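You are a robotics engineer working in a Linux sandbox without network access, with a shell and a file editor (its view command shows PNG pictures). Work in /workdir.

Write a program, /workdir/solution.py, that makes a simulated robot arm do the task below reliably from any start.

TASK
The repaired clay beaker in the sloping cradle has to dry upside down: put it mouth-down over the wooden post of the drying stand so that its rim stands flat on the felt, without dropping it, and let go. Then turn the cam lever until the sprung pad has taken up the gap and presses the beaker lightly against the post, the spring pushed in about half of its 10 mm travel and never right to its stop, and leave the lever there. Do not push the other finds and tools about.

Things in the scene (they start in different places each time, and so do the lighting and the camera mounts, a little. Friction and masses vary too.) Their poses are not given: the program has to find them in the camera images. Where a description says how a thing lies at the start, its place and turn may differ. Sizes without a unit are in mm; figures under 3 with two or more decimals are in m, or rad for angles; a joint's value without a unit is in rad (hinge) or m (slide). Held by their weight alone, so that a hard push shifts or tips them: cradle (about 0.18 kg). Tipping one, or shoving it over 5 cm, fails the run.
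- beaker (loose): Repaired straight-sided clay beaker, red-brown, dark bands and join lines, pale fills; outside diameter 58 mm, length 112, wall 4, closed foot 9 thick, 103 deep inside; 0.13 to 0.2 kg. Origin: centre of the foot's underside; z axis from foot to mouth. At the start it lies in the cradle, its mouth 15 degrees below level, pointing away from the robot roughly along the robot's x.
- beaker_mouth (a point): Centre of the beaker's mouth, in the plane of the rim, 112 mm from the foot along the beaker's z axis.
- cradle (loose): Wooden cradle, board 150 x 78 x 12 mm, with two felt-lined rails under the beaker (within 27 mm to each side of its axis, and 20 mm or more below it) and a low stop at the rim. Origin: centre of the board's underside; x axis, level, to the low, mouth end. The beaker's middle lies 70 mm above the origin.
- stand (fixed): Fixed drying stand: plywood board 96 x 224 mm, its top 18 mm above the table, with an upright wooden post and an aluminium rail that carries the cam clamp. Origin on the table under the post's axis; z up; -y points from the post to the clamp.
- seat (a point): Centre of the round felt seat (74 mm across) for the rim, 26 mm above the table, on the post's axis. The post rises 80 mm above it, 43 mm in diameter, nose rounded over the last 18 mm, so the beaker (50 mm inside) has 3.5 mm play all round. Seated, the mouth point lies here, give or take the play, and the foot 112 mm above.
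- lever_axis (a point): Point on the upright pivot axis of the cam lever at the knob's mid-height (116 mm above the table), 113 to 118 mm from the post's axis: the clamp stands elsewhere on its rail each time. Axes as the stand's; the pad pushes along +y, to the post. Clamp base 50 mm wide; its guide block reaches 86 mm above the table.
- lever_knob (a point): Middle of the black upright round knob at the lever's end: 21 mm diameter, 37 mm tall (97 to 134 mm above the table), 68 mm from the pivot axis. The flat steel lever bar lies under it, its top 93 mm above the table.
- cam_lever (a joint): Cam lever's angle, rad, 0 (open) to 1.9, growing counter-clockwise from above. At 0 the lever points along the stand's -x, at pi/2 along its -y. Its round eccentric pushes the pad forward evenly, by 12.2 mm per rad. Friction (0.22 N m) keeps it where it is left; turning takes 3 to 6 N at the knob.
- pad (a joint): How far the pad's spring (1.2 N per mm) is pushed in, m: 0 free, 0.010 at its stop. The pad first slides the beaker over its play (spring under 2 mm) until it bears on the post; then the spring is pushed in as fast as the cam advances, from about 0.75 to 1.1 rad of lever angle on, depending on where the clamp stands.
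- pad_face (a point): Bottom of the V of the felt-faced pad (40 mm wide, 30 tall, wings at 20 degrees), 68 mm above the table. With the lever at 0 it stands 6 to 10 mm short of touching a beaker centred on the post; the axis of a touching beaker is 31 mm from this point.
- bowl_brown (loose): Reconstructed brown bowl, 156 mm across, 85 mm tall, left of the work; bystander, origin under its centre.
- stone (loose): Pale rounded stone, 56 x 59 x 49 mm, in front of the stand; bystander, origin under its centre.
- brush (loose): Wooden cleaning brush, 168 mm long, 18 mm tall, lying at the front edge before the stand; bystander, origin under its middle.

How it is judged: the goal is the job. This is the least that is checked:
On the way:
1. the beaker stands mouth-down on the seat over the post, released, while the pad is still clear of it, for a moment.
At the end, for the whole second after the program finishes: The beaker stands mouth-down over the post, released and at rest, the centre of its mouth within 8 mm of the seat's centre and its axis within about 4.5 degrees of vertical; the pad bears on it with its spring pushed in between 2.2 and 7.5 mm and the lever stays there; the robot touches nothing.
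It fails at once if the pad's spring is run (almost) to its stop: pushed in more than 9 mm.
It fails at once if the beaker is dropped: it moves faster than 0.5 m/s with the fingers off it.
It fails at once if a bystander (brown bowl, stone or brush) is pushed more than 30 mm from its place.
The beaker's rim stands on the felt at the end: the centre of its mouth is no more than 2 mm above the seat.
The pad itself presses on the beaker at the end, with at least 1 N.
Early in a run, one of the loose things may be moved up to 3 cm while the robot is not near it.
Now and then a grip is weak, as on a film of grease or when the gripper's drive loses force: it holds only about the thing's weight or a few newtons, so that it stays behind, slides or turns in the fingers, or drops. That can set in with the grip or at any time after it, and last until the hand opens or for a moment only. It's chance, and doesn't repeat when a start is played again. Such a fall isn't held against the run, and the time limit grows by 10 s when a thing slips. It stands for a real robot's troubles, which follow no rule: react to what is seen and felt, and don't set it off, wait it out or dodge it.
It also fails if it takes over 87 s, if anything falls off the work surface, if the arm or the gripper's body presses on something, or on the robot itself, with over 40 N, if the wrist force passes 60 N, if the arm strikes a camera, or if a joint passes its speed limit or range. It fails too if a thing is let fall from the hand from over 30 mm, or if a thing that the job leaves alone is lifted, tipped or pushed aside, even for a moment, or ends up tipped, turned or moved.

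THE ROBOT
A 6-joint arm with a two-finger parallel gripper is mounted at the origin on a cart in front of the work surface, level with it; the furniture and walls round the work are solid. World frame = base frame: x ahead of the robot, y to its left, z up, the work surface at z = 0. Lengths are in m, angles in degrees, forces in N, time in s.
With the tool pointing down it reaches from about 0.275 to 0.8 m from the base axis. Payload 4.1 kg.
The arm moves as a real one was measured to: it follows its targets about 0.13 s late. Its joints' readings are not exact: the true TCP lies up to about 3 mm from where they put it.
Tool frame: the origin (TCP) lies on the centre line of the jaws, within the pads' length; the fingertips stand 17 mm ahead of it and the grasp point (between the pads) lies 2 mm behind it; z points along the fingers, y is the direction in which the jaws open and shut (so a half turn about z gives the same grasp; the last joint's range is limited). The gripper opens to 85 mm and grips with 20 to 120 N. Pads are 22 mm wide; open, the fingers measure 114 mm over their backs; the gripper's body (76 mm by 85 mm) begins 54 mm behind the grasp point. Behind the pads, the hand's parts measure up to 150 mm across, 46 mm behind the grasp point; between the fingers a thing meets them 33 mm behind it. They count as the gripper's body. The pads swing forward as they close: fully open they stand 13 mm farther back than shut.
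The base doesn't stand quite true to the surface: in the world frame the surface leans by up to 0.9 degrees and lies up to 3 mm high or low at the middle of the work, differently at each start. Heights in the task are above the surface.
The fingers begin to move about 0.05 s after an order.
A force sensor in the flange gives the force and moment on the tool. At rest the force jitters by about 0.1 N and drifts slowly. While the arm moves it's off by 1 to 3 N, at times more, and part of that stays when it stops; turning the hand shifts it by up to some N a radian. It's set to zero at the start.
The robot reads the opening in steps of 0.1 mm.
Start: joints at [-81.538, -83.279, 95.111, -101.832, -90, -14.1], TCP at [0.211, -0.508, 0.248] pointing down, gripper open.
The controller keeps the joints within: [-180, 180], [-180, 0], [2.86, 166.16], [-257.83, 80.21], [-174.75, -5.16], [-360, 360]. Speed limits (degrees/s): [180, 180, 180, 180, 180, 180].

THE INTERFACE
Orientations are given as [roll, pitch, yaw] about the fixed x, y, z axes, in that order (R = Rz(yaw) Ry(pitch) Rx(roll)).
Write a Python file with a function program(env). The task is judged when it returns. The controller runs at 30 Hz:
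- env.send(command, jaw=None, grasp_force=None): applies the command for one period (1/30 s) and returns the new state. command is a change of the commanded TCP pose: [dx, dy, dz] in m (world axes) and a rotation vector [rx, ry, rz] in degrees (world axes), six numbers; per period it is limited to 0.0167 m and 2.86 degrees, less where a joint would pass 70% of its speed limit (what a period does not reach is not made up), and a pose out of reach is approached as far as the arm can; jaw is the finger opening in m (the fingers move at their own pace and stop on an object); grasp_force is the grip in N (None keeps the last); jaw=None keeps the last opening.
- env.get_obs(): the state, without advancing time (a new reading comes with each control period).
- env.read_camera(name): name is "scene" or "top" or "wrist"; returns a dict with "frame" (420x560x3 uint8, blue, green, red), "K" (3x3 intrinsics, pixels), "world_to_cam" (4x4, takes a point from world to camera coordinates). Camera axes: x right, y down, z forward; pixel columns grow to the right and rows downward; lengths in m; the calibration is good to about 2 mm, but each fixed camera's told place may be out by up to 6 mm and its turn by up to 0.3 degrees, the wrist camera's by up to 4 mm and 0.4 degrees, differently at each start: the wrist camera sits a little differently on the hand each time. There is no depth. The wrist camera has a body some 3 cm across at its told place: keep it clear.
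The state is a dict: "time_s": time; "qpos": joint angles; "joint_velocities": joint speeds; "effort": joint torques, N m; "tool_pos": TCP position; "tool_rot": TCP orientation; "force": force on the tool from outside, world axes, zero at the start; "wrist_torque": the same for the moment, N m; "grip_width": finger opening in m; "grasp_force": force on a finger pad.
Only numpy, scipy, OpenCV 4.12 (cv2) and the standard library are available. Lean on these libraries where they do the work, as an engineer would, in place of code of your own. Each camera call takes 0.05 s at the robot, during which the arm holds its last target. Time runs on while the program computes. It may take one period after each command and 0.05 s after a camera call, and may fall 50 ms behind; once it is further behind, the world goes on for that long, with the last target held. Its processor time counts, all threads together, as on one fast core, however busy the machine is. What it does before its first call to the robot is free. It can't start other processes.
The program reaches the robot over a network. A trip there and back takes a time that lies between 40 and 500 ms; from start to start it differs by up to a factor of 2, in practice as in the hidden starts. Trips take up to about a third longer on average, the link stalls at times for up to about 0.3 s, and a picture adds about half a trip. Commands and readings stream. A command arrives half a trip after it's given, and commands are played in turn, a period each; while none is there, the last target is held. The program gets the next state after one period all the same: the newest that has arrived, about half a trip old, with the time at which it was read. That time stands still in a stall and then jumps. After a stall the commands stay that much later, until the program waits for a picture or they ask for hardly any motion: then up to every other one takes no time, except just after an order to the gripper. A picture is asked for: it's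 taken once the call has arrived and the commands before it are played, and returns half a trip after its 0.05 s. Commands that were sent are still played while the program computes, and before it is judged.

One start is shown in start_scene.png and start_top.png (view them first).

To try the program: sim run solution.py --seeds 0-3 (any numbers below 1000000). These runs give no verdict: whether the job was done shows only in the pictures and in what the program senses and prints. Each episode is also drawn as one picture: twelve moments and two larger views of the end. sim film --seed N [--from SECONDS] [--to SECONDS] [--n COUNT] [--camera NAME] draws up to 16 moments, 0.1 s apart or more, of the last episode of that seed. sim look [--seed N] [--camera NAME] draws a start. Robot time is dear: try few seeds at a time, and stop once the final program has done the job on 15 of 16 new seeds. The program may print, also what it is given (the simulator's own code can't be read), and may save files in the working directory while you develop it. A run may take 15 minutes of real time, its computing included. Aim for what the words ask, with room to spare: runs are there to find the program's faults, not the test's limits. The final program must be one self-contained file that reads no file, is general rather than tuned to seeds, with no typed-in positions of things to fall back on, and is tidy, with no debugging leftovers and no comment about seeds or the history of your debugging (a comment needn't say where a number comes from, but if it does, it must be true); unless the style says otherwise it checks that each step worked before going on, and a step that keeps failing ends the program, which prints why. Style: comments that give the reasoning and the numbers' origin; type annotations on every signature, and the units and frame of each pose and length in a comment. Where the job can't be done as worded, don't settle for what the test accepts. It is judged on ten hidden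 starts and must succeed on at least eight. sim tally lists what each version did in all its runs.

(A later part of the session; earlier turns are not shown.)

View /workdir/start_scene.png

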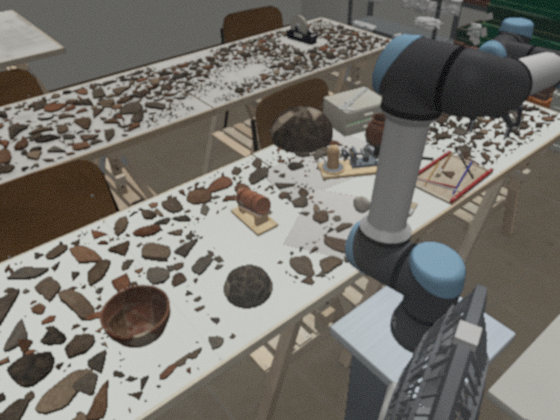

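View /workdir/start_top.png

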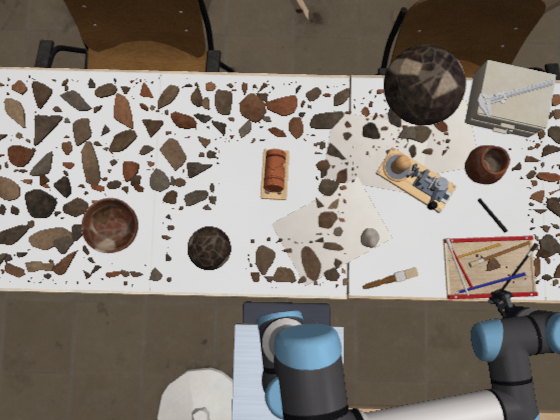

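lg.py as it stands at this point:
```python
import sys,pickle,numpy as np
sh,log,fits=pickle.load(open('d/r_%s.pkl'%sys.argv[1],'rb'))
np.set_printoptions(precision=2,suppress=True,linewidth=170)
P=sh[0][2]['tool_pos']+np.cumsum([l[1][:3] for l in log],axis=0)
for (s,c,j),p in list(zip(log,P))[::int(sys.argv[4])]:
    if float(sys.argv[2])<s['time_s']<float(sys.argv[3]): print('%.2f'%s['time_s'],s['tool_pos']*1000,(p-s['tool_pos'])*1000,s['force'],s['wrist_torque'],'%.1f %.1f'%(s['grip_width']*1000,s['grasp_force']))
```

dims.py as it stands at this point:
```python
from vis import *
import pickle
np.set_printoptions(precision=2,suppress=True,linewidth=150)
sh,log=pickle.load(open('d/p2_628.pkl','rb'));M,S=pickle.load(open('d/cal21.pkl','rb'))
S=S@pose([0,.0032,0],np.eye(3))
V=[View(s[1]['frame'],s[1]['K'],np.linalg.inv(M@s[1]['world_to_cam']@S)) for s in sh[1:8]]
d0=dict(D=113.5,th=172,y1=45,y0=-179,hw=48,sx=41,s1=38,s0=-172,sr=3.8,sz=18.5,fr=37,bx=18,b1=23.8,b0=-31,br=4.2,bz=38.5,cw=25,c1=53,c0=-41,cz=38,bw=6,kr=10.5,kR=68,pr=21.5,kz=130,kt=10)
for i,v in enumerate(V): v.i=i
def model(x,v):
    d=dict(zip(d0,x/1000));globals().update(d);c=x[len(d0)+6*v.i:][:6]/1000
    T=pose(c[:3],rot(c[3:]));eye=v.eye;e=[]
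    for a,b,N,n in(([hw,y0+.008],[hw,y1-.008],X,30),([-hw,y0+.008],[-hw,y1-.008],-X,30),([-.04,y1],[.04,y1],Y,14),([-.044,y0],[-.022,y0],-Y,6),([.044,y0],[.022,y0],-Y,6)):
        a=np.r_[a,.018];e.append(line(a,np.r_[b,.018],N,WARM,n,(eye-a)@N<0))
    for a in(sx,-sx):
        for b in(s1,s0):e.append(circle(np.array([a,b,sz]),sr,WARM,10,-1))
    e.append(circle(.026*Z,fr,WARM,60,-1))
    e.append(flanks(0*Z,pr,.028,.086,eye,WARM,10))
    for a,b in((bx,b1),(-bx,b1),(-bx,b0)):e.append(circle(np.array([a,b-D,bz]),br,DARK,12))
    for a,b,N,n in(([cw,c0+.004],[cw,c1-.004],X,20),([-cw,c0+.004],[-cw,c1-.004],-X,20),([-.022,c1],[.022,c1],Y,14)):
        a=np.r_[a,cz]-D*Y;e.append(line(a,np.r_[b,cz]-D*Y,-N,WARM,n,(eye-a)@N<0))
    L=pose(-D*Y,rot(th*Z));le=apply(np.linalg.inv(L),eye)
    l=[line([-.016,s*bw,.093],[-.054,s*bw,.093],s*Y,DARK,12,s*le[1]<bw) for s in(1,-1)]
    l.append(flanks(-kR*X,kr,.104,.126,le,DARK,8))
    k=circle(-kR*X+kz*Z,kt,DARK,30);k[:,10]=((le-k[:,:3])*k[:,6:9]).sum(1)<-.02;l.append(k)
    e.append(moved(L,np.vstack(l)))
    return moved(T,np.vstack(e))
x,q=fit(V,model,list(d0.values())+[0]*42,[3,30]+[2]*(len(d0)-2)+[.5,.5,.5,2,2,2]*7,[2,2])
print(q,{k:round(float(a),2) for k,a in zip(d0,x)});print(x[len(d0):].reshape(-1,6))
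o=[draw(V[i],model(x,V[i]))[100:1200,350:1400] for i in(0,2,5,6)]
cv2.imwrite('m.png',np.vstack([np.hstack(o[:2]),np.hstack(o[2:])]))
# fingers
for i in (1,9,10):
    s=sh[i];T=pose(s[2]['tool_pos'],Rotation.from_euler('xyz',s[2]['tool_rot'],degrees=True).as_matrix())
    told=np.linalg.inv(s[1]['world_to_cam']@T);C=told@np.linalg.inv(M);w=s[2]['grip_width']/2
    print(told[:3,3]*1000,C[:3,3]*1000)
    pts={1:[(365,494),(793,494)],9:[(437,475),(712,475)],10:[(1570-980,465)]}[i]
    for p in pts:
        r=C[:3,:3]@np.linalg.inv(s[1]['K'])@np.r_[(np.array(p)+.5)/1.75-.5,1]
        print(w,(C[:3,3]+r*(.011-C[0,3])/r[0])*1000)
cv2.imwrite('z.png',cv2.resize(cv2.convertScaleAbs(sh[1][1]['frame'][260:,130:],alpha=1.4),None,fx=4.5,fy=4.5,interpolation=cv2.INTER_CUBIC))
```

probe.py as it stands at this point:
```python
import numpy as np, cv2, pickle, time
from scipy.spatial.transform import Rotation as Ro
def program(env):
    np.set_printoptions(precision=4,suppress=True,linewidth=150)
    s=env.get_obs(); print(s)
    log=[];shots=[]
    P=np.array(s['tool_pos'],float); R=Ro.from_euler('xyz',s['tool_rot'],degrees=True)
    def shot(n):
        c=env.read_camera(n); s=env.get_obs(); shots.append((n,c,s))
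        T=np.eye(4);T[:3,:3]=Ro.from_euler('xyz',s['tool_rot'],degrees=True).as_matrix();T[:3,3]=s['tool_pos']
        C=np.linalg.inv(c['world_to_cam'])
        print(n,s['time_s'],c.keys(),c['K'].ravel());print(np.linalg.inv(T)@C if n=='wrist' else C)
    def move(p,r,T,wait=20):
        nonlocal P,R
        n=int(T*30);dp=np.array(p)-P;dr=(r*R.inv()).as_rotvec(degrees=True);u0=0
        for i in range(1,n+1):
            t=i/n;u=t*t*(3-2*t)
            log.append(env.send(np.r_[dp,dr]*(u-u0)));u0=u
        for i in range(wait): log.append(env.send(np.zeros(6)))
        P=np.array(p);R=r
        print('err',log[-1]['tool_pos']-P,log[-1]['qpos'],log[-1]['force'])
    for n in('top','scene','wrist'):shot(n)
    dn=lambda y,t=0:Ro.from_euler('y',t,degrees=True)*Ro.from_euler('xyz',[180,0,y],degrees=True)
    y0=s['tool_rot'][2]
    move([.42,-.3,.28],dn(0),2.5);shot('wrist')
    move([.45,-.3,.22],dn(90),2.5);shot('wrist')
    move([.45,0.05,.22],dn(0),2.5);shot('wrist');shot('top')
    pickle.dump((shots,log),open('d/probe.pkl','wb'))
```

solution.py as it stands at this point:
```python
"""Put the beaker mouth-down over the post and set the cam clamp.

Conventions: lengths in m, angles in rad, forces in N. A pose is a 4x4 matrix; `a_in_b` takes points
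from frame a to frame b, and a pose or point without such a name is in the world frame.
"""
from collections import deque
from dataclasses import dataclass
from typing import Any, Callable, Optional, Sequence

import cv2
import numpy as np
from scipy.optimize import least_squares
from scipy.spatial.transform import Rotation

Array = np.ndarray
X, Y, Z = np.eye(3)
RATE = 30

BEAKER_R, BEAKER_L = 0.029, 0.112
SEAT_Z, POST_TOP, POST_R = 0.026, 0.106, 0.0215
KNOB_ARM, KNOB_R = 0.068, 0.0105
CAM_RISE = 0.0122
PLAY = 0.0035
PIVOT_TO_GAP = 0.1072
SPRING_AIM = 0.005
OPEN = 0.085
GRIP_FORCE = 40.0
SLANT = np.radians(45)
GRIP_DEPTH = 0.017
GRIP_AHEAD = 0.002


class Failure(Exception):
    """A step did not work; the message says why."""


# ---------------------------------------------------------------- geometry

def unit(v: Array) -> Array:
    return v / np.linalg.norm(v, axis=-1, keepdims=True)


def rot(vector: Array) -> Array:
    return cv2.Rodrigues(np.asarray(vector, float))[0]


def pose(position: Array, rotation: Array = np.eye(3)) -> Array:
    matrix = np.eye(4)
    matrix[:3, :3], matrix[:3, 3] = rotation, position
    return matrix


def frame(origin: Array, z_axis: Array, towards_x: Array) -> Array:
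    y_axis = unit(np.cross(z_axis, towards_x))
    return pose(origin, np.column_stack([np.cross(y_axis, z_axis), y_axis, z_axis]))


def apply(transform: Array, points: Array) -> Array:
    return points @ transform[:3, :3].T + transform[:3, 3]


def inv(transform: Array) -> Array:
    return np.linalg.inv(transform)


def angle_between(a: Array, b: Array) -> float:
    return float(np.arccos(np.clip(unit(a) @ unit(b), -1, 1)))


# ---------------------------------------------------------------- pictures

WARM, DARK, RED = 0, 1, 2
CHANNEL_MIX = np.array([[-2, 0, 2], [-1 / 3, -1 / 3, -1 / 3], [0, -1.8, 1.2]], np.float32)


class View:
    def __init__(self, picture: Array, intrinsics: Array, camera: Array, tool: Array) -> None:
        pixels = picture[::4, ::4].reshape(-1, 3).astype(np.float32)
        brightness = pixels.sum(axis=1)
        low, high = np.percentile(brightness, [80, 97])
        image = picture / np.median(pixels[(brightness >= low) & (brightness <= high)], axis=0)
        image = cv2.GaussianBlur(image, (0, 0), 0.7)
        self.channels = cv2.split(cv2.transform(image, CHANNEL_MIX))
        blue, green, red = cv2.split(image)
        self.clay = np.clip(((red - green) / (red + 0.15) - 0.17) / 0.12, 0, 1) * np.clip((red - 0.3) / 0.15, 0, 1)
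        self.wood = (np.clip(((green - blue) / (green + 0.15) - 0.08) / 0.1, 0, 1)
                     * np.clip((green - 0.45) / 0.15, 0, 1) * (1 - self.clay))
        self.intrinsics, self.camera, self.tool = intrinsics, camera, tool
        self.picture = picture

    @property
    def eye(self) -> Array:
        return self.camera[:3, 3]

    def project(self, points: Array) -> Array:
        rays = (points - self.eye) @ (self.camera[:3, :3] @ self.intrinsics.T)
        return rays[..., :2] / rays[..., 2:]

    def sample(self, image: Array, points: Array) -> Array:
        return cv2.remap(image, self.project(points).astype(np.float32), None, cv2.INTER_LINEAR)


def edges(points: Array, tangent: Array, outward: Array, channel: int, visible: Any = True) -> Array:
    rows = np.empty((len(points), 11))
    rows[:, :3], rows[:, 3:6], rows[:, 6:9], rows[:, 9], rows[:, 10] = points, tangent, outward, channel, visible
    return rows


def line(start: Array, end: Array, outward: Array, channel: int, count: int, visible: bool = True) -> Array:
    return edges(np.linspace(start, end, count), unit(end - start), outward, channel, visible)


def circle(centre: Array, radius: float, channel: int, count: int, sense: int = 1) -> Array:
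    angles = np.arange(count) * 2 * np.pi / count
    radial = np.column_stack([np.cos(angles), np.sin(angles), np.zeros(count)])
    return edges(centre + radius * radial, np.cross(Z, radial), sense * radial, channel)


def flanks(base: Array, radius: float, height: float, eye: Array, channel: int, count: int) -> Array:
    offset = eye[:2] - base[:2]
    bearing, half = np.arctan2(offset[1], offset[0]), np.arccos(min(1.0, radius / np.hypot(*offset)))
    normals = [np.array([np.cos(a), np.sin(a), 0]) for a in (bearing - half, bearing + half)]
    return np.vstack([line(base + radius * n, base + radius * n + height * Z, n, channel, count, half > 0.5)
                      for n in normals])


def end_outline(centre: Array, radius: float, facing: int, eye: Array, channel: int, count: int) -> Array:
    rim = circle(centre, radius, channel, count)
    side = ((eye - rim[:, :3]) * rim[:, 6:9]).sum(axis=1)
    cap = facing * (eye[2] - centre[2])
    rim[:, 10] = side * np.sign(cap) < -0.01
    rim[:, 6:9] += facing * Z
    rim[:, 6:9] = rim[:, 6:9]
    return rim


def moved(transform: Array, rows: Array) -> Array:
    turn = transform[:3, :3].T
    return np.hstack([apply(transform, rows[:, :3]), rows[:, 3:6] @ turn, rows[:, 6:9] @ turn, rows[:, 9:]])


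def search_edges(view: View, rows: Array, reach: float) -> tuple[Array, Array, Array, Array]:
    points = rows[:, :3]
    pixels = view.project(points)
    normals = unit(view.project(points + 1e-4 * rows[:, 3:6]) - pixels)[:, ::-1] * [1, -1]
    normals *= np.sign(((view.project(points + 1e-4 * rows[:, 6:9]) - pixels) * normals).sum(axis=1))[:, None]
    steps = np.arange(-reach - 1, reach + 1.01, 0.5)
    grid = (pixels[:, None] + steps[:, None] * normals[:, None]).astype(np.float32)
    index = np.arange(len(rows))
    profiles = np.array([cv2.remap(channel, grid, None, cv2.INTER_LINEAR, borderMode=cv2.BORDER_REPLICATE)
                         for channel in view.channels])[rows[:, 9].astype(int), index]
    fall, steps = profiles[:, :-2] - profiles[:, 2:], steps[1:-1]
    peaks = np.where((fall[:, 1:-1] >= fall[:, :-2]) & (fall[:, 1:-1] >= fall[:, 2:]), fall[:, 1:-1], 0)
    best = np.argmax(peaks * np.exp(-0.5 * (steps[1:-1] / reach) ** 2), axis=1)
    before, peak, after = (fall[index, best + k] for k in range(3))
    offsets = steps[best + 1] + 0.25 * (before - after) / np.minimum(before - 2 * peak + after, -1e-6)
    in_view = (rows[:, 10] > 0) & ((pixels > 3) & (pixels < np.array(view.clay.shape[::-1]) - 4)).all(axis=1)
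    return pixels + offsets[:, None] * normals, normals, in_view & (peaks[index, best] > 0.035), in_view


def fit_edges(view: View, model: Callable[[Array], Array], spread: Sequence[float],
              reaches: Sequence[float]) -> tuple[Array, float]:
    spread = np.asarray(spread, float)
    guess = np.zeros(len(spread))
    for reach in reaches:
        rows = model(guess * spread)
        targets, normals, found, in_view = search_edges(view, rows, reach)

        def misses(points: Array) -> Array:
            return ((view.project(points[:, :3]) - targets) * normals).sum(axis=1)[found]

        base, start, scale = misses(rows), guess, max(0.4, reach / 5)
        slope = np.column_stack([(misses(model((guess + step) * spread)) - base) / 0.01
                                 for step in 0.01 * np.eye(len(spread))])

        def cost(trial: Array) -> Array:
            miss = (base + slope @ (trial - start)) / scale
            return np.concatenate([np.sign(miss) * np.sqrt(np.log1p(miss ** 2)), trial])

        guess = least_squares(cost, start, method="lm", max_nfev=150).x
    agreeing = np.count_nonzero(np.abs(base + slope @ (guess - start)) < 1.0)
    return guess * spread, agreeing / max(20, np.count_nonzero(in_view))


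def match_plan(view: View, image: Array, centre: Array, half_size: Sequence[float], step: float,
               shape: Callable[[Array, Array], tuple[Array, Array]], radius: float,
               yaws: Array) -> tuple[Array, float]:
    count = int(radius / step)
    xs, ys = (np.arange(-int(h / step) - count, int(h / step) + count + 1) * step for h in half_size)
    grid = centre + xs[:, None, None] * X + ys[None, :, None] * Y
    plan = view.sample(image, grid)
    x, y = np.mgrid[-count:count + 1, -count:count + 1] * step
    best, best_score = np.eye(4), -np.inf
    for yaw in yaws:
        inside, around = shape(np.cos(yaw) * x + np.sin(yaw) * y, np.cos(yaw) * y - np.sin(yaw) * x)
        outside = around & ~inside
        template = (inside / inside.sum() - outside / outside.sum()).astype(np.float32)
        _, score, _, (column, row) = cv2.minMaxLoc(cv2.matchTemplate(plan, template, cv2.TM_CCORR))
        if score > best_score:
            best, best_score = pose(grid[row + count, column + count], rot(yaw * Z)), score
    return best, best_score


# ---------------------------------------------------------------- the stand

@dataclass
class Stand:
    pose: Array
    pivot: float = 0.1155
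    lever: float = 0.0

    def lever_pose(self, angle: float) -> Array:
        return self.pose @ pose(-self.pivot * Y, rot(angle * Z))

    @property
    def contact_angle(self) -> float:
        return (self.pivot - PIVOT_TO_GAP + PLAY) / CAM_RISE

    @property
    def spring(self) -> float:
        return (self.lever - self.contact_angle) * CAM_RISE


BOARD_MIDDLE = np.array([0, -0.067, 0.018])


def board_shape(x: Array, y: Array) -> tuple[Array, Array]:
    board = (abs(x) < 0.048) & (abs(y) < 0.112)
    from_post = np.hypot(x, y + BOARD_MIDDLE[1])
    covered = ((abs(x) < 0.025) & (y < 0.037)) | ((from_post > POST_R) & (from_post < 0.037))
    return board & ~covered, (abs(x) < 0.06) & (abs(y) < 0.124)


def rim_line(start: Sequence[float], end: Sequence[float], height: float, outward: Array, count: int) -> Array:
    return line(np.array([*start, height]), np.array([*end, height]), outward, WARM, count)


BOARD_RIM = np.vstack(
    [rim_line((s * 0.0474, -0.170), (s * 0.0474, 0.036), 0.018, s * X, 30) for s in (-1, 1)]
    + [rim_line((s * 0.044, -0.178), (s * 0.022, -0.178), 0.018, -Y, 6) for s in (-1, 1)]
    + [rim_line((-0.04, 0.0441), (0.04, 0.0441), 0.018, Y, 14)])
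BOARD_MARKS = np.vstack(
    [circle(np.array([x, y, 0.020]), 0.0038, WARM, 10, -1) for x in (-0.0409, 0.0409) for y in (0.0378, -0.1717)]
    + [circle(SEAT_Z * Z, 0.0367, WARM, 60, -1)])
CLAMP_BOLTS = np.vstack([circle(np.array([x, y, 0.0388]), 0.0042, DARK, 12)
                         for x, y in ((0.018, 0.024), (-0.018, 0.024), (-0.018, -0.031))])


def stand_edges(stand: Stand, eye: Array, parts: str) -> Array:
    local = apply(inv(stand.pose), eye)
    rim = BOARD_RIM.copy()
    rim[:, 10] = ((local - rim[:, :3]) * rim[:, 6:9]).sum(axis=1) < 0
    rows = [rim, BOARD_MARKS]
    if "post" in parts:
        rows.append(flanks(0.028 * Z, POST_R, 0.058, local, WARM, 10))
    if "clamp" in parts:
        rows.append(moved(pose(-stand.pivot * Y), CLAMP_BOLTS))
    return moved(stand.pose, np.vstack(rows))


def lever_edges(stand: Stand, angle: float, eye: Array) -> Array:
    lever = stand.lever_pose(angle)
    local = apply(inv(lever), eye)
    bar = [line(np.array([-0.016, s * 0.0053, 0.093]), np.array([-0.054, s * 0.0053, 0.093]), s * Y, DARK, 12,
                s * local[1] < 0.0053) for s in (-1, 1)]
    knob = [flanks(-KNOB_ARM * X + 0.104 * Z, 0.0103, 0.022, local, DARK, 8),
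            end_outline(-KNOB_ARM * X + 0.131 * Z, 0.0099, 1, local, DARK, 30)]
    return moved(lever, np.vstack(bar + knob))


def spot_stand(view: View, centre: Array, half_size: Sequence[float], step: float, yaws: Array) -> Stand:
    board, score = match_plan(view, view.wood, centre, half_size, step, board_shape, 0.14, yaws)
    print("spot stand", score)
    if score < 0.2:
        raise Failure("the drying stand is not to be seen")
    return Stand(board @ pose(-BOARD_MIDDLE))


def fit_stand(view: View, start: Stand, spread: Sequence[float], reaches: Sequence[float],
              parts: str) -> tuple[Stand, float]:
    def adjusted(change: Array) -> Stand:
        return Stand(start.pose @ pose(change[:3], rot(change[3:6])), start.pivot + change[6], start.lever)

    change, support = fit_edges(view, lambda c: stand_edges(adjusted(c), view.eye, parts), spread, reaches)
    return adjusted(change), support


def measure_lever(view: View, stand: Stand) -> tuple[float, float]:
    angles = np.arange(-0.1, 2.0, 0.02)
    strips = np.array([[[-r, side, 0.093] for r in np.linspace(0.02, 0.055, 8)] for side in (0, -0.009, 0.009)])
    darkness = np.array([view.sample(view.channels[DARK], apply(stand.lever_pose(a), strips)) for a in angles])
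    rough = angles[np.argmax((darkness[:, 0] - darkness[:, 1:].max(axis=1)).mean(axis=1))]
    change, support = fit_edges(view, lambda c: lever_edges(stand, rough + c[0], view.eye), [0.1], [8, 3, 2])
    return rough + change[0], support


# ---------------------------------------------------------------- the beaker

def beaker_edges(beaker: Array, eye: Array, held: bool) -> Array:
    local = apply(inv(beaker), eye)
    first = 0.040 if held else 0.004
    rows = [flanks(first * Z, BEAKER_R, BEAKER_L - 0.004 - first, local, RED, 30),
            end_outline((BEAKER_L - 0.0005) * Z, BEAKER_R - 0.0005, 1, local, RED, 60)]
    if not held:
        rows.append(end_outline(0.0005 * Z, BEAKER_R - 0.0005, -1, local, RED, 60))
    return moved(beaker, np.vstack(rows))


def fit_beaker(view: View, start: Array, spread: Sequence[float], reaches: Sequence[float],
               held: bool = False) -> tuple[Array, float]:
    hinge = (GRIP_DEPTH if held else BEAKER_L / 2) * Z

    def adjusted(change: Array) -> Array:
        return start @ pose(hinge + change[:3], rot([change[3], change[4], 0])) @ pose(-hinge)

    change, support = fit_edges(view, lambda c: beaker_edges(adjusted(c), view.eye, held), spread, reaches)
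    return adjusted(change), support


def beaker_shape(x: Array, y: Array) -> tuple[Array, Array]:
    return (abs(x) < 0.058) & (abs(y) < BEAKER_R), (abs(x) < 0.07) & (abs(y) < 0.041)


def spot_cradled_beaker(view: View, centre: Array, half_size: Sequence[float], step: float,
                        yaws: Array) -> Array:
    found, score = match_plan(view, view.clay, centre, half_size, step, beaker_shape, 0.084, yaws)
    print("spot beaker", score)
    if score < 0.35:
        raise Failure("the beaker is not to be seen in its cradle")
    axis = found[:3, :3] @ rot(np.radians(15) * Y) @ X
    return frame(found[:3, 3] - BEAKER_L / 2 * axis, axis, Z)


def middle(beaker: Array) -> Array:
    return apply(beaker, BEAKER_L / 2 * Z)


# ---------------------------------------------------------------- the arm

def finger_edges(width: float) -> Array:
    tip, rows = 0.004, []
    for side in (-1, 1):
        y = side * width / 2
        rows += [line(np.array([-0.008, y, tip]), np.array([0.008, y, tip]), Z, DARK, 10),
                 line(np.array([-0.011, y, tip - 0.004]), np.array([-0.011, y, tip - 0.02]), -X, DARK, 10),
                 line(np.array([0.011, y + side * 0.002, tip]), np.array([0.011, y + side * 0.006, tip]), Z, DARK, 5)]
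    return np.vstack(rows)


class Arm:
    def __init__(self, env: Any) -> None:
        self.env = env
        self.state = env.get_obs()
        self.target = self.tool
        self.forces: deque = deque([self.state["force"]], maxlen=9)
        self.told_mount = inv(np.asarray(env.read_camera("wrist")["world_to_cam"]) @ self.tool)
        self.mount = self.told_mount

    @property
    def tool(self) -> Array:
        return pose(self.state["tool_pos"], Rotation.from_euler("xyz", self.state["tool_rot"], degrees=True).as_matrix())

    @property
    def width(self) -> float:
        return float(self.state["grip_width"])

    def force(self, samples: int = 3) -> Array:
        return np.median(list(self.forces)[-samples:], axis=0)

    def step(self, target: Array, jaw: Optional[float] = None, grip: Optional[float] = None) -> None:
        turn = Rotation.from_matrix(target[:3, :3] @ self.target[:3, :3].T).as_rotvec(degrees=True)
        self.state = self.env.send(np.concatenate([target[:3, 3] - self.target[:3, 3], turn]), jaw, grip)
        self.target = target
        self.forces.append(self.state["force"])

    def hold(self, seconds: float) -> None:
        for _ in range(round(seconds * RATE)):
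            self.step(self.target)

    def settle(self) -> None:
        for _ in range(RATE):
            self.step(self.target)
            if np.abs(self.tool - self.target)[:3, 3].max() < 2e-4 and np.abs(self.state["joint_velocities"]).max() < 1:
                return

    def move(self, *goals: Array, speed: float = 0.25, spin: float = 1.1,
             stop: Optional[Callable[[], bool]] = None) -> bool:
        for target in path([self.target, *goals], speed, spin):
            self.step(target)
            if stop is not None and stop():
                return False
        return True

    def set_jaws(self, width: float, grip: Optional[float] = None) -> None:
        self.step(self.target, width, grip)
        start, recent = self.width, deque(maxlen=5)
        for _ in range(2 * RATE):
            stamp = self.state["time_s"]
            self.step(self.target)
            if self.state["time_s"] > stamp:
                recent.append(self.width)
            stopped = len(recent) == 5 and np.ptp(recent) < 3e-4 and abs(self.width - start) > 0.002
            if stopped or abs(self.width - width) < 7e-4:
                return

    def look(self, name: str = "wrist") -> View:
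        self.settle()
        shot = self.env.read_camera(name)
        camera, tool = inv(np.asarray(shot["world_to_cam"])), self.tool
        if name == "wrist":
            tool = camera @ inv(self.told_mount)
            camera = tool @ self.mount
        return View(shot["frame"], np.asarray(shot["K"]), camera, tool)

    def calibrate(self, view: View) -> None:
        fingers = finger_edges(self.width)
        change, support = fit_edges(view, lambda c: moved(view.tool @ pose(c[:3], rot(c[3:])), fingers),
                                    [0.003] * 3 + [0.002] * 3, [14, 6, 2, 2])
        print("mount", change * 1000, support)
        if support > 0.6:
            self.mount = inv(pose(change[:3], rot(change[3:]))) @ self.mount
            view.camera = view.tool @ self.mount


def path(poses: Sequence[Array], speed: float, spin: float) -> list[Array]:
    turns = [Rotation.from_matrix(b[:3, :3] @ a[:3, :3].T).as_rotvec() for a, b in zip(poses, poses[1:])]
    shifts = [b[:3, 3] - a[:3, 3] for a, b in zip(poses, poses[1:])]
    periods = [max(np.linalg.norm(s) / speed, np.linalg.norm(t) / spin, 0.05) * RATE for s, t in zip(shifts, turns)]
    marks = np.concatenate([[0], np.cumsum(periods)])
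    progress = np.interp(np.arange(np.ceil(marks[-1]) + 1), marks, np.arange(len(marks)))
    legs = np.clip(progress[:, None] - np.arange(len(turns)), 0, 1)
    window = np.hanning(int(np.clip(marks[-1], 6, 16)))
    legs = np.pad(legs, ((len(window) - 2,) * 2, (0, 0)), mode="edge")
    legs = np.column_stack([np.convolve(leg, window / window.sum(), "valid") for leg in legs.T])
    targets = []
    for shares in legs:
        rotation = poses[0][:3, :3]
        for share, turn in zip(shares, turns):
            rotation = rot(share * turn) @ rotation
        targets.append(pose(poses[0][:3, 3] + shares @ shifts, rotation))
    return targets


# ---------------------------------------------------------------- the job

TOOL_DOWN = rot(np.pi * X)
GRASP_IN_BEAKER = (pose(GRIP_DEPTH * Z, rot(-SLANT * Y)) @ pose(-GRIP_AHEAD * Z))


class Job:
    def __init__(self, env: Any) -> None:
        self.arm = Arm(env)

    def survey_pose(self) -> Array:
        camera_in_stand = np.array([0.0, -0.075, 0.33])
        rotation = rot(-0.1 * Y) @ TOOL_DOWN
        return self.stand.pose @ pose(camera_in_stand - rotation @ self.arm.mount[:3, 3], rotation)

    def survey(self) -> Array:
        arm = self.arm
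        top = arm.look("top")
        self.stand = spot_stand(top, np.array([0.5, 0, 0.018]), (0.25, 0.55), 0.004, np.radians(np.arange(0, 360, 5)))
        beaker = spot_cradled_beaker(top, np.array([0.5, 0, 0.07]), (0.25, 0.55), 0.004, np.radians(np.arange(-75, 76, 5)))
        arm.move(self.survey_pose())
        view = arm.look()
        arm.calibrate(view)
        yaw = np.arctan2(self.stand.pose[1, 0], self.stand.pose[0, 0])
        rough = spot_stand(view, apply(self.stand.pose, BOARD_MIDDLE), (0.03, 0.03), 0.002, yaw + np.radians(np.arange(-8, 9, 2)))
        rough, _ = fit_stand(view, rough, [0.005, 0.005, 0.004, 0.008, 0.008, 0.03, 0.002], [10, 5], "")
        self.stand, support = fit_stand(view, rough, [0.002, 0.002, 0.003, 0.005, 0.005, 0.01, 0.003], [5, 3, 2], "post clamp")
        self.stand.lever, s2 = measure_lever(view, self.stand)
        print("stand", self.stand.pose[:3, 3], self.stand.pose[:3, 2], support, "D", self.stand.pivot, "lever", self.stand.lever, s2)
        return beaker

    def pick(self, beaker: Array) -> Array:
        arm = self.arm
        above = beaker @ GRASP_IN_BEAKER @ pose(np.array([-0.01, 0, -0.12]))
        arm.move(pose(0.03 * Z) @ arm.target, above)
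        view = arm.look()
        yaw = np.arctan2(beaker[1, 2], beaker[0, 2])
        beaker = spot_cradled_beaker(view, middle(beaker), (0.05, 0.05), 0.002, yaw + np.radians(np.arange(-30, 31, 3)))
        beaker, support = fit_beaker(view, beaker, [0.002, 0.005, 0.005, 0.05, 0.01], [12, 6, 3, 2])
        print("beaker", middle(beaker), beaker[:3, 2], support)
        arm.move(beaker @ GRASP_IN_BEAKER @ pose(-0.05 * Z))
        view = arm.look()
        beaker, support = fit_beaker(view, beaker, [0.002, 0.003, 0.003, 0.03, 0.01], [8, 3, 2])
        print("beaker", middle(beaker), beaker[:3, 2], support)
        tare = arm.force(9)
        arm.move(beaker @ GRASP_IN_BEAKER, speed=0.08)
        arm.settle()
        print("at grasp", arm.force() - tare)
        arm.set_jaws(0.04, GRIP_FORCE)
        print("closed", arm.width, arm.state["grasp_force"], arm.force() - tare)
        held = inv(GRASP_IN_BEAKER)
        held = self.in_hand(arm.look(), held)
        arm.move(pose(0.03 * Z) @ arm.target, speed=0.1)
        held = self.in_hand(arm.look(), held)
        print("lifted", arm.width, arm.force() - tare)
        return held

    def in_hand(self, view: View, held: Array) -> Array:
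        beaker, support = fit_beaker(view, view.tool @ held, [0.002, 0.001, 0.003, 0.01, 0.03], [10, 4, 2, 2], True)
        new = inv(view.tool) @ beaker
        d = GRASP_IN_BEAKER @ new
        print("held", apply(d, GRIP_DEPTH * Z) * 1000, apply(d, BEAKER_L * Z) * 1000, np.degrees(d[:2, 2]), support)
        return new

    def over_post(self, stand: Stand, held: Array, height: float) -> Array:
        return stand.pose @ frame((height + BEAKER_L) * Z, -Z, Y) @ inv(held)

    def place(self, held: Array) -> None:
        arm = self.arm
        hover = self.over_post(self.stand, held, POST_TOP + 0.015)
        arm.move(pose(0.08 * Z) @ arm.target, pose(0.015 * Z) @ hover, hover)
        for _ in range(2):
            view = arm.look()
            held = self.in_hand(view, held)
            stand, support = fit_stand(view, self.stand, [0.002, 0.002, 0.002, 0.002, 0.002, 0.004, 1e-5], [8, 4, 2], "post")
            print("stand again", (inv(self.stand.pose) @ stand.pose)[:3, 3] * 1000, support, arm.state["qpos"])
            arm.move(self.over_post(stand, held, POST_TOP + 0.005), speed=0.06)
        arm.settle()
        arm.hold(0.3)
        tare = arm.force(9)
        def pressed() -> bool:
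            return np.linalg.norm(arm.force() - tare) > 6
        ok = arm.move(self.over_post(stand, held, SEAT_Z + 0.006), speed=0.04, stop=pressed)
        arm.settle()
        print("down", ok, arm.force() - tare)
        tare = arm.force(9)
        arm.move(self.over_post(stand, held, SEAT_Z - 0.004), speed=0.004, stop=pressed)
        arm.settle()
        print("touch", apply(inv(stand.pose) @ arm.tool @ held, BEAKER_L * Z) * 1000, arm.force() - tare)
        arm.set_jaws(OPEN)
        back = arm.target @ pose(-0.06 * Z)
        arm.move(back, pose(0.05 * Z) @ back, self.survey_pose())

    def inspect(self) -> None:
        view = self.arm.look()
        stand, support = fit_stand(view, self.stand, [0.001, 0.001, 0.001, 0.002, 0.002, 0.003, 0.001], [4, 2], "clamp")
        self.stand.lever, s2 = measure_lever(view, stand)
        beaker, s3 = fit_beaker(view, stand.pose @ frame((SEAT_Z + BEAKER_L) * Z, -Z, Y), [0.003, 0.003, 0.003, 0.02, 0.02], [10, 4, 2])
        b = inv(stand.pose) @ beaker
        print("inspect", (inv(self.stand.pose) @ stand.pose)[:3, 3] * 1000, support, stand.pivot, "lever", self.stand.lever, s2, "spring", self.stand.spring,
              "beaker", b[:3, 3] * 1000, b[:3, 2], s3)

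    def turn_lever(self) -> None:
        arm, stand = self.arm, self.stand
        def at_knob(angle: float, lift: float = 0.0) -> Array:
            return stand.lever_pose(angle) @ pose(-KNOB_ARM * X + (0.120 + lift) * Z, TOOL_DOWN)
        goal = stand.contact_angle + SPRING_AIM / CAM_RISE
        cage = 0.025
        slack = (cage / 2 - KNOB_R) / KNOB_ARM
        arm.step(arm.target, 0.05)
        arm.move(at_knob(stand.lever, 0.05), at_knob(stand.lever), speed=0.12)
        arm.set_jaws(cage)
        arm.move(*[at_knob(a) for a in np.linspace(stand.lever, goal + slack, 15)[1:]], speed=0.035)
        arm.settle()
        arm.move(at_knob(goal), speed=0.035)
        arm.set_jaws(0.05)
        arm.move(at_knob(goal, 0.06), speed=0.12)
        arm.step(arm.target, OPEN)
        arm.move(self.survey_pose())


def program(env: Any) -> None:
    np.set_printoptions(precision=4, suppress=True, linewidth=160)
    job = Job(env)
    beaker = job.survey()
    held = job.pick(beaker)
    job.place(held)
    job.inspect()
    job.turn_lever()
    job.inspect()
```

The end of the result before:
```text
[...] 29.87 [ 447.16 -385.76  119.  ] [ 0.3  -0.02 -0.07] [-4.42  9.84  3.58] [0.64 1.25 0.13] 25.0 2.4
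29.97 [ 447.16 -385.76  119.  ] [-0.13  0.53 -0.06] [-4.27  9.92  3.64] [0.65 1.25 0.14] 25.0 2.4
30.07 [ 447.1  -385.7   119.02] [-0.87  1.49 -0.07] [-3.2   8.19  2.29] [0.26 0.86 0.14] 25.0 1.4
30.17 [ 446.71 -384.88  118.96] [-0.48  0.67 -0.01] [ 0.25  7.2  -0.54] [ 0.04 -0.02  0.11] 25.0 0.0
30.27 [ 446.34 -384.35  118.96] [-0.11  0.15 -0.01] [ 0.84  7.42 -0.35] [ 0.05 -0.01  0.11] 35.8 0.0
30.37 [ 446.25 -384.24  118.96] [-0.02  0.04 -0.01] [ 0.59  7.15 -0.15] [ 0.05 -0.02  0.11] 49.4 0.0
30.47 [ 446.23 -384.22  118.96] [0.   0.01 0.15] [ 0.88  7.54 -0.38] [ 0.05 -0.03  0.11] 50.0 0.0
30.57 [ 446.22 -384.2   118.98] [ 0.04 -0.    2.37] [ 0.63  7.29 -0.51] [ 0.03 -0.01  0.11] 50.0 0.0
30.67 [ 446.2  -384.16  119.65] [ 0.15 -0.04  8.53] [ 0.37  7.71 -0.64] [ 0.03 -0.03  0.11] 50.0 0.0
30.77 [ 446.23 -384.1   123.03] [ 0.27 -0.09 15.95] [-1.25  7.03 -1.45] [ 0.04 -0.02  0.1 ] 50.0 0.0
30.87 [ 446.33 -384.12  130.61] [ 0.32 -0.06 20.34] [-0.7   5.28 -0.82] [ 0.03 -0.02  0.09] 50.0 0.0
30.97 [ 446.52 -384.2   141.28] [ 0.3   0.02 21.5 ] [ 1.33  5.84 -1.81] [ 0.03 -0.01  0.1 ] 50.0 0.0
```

```bash
cd /workdir; cat > off.py <<'E'
import pickle,sys
from solution import *
np.set_printoptions(precision=2,suppress=True,linewidth=170)
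def load(tag):
    sh,log,fits=pickle.load(open('d/r_%s.pkl'%tag,'rb'))
    tp=lambda s:pose(s['tool_pos'],Rotation.from_euler('xyz',s['tool_rot'],degrees=True).as_matrix())
    M=inv(sh[0][1]['world_to_cam']@tp(sh[0][2]))
    return [View(c['frame'],c['K'],inv(c['world_to_cam']),inv(c['world_to_cam'])@inv(M) if n=='wrist' else tp(s)) for n,c,s in sh],sh,M
def stand_of(V,v):
    s=spot_stand(V[1],np.array([0.5,0,0.018]),(0.25,0.55),0.004,np.radians(np.arange(0,360,5)))
    yaw=np.arctan2(s.pose[1,0],s.pose[0,0])
    r=spot_stand(V[2],apply(s.pose,BOARD_MIDDLE),(0.03,0.03),0.002,yaw+np.radians(np.arange(-8,9,2)))
    r,_=fit_stand(V[2],r,[0.005,0.005,0.004,0.008,0.008,0.03,0.002],[10,5],"")
    r,_=fit_stand(V[2],r,[0.002,0.002,0.003,0.005,0.005,0.01,0.003],[5,3,2],"post clamp")
    r,_=fit_stand(v,r,[0.001,0.001,0.001,0.002,0.002,0.003,1e-5],[4,2],"clamp")
    r.lever=measure_lever(v,r)[0];return r
E
cat > spring.py <<'E'
from off import *
V,sh,M=load(sys.argv[1]);out=[]
for i in [int(a) for a in sys.argv[2:]]:
    v=V[i];s=stand_of(V,v);adv=s.lever*CAM_RISE;print(s.pivot,s.lever,s.spring)
    # plan in the plunger's frame, at the height of the collar's top
    g=np.mgrid[-.024:.024:1/16000,.092:.002:-1/16000]
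    P=np.dstack([g[0],g[1]-s.pivot+adv,0*g[0]+.0755])
    o=cv2.remap(v.picture,v.project(apply(s.pose,P)).astype(np.float32),None,cv2.INTER_CUBIC);o=cv2.convertScaleAbs(o,alpha=1.6)
    for y in range(5,92,5):
        c=(92-y)*16;cv2.line(o,(c,0),(c,200),(0,255,255),1);cv2.line(o,(c,560),(c,768),(0,255,255),1);cv2.putText(o,str(y),(c+2,20),0,.6,(0,0,255),2)
    out.append(o)
cv2.imwrite('m.png',np.vstack(out))
E
python3 spring.py ea70 9 10
cat > fing.py <<'E'
from off import *
import solution
V,sh,M=load('ea70')
s2=pickle.load(open('d/p2_628.pkl','rb'))[0];s1=pickle.load(open('d/probe.pkl','rb'))[0]
def mk(c,s):
    T=pose(s['tool_pos'],Rotation.from_euler('xyz',s['tool_rot'],degrees=True).as_matrix());return View(c['frame'],c['K'],inv(c['world_to_cam']),T)
for v in (V[2],V[3],mk(*s2[1][1:]),mk(*s2[8][1:])):
  for hw,tip in((.011,.004),(.0105,.004),(.010,.004)):
    def model(c):
        rows=[]
        for side in(-1,1):
            y=side*.0854/2
            rows+=[line(np.array([-0.006,y,tip]),np.array([0.006,y,tip]),Z,DARK,10),
                 line(np.array([-hw,y,tip-0.005]),np.array([-hw,y,tip-0.02]),-X,DARK,10),
                 line(np.array([hw,y+side*0.002,tip+c[6]]),np.array([hw,y+side*0.006,tip+c[6]]),Z,DARK,5)]
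        return moved(v.tool@pose(c[:3],rot(c[3:6])),np.vstack(rows))
    c,q=fit_edges(v,model,[.003]*3+[.001]*3+[.003],[14,6,2,2]);print(hw,c*1000,q)
E
python3 fing.py
```

View /workdir/m.png

```text
spot stand 0.5114991664886475
spot stand 0.5138044953346252
0.11579718950068175 0.06089976142548043 -0.01135421241129089
spot stand 0.5114991664886475
spot stand 0.5138044953346252
0.1157966808741713 1.400183539961829 0.0049855583133630145
0.011 [-0.83 -1.54 -1.53  0.82 -0.02 -1.32 -4.  ] 0.98
0.0105 [-1.32 -1.54 -1.5   0.77 -0.03 -1.28 -2.14] 0.98
0.01 [-1.82 -1.54 -1.51  0.78 -0.02 -1.23 -0.26] 0.96
0.011 [-0.86 -1.48 -1.54  0.7  -0.   -1.15 -3.86] 1.0
0.0105 [-1.36 -1.48 -1.52  0.69 -0.   -1.15 -1.99] 1.0
0.01 [-1.85 -1.48 -1.48  0.67 -0.01 -1.16 -0.16] 1.0
0.011 [ 1.95  1.3  -1.99 -0.41  0.07  0.38 -3.63] 1.0
0.0105 [ 1.46  1.31 -1.92 -0.45  0.06  0.35 -1.8 ] 1.0
0.01 [ 0.96  1.31 -1.98 -0.52  0.07  0.56  0.18] 1.0
0.011 [ 2.    1.32 -1.99 -0.73  0.06  1.39 -3.92] 1.0
0.0105 [ 1.49  1.33 -2.01 -0.74  0.04  1.18 -2.01] 1.0
0.01 [ 1.    1.32 -2.   -0.68  0.04  1.15 -0.07] 1.0
```

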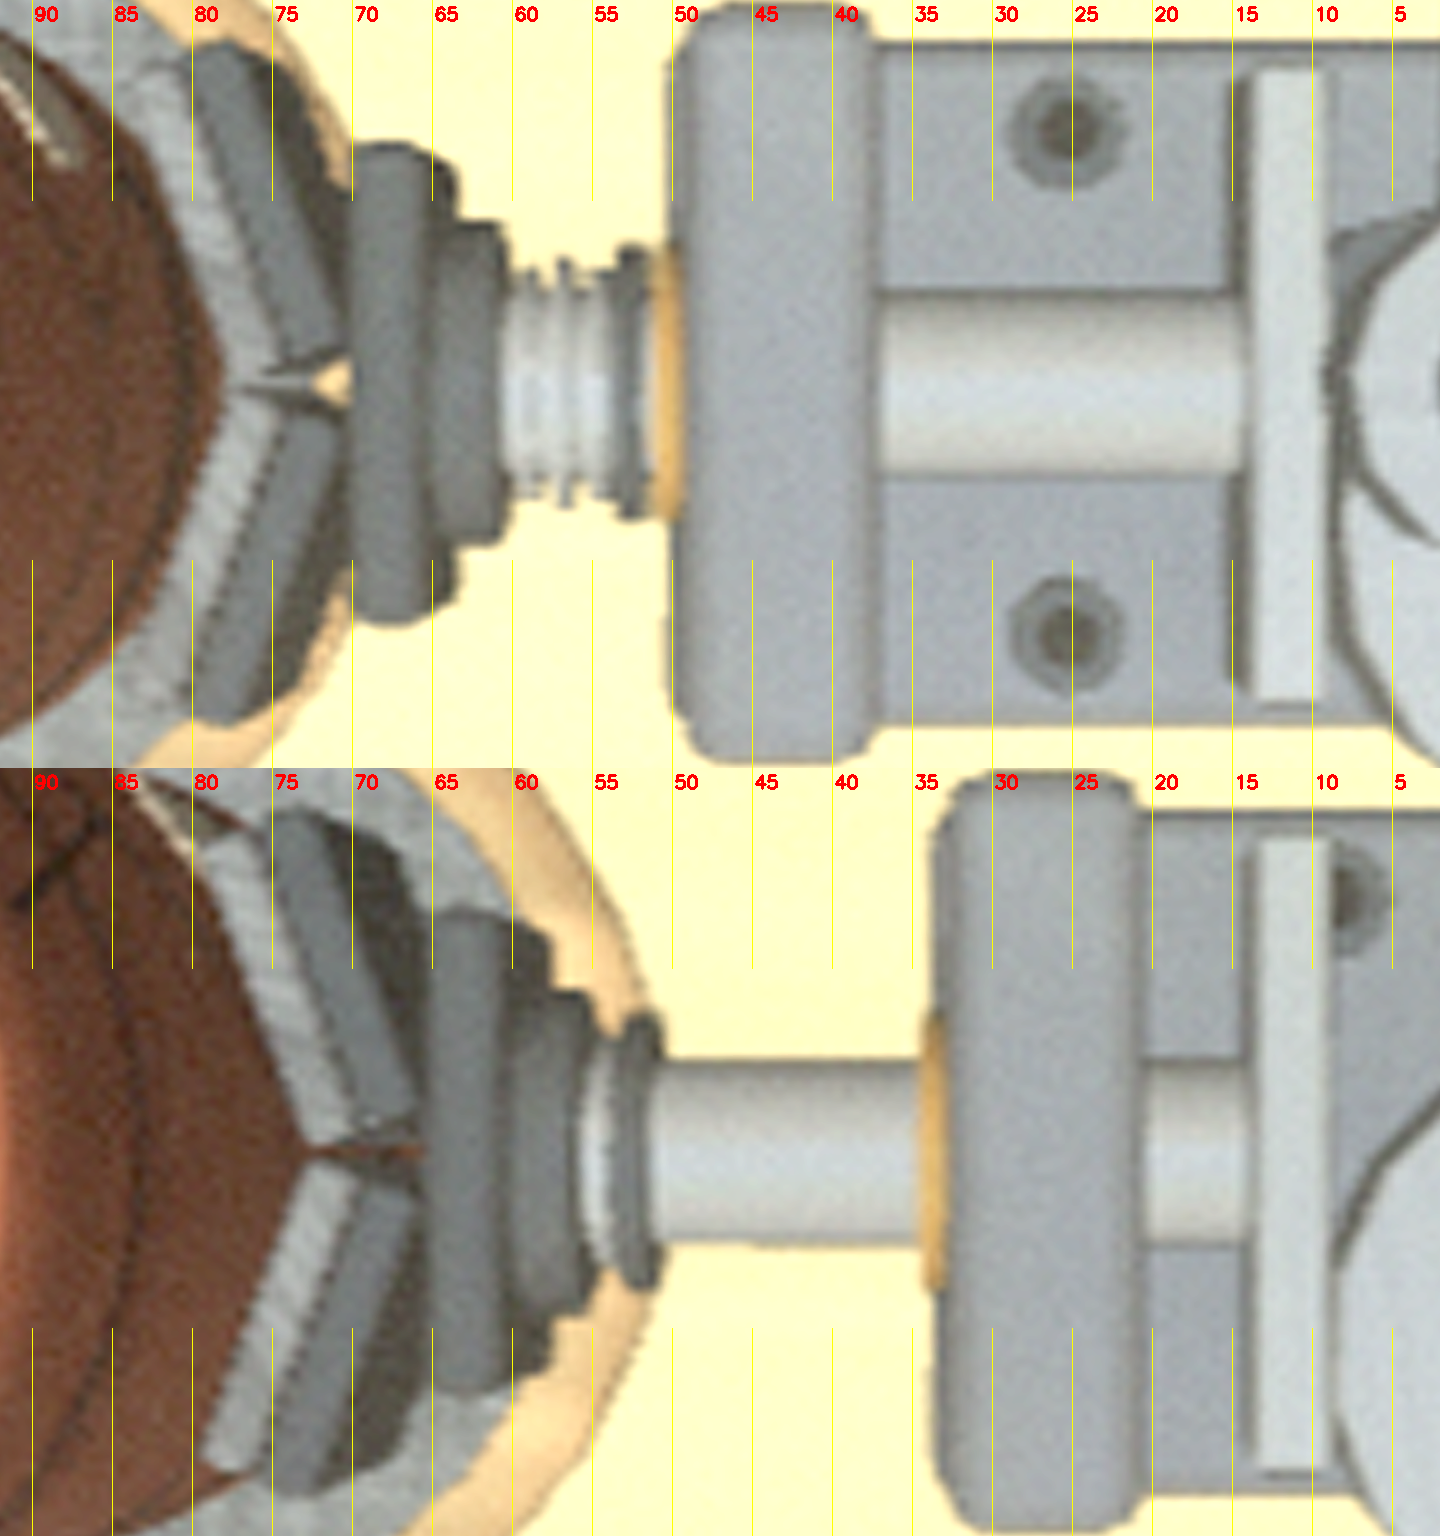

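```bash
cd /workdir; cat > band.py <<'E'
from off import *
V,sh,M=load('ea70');v=V[6]
b,q=fit_beaker(v,v.tool@inv(GRASP_IN_BEAKER),[.003,.003,.003,.02,.03],[12,4,2,2]);print(q)
a,z=np.mgrid[-1.3:1.3:.004,-.004:.116:1/12000]
P=np.dstack([.029*np.cos(a),.029*np.sin(a),z])
o=cv2.remap(v.picture,v.project(apply(b,P)).astype(np.float32),None,cv2.INTER_CUBIC)
for k in range(0,116,5):
    c=(k+4)*12;cv2.line(o,(c,0),(c,250),(0,255,255),1);cv2.putText(o,str(k),(c+2,20),0,.6,(255,255,255),2)
cv2.imwrite('m.png',o)
E
python3 band.py
```

View /workdir/m.png

```text
0.8559322033898306
```

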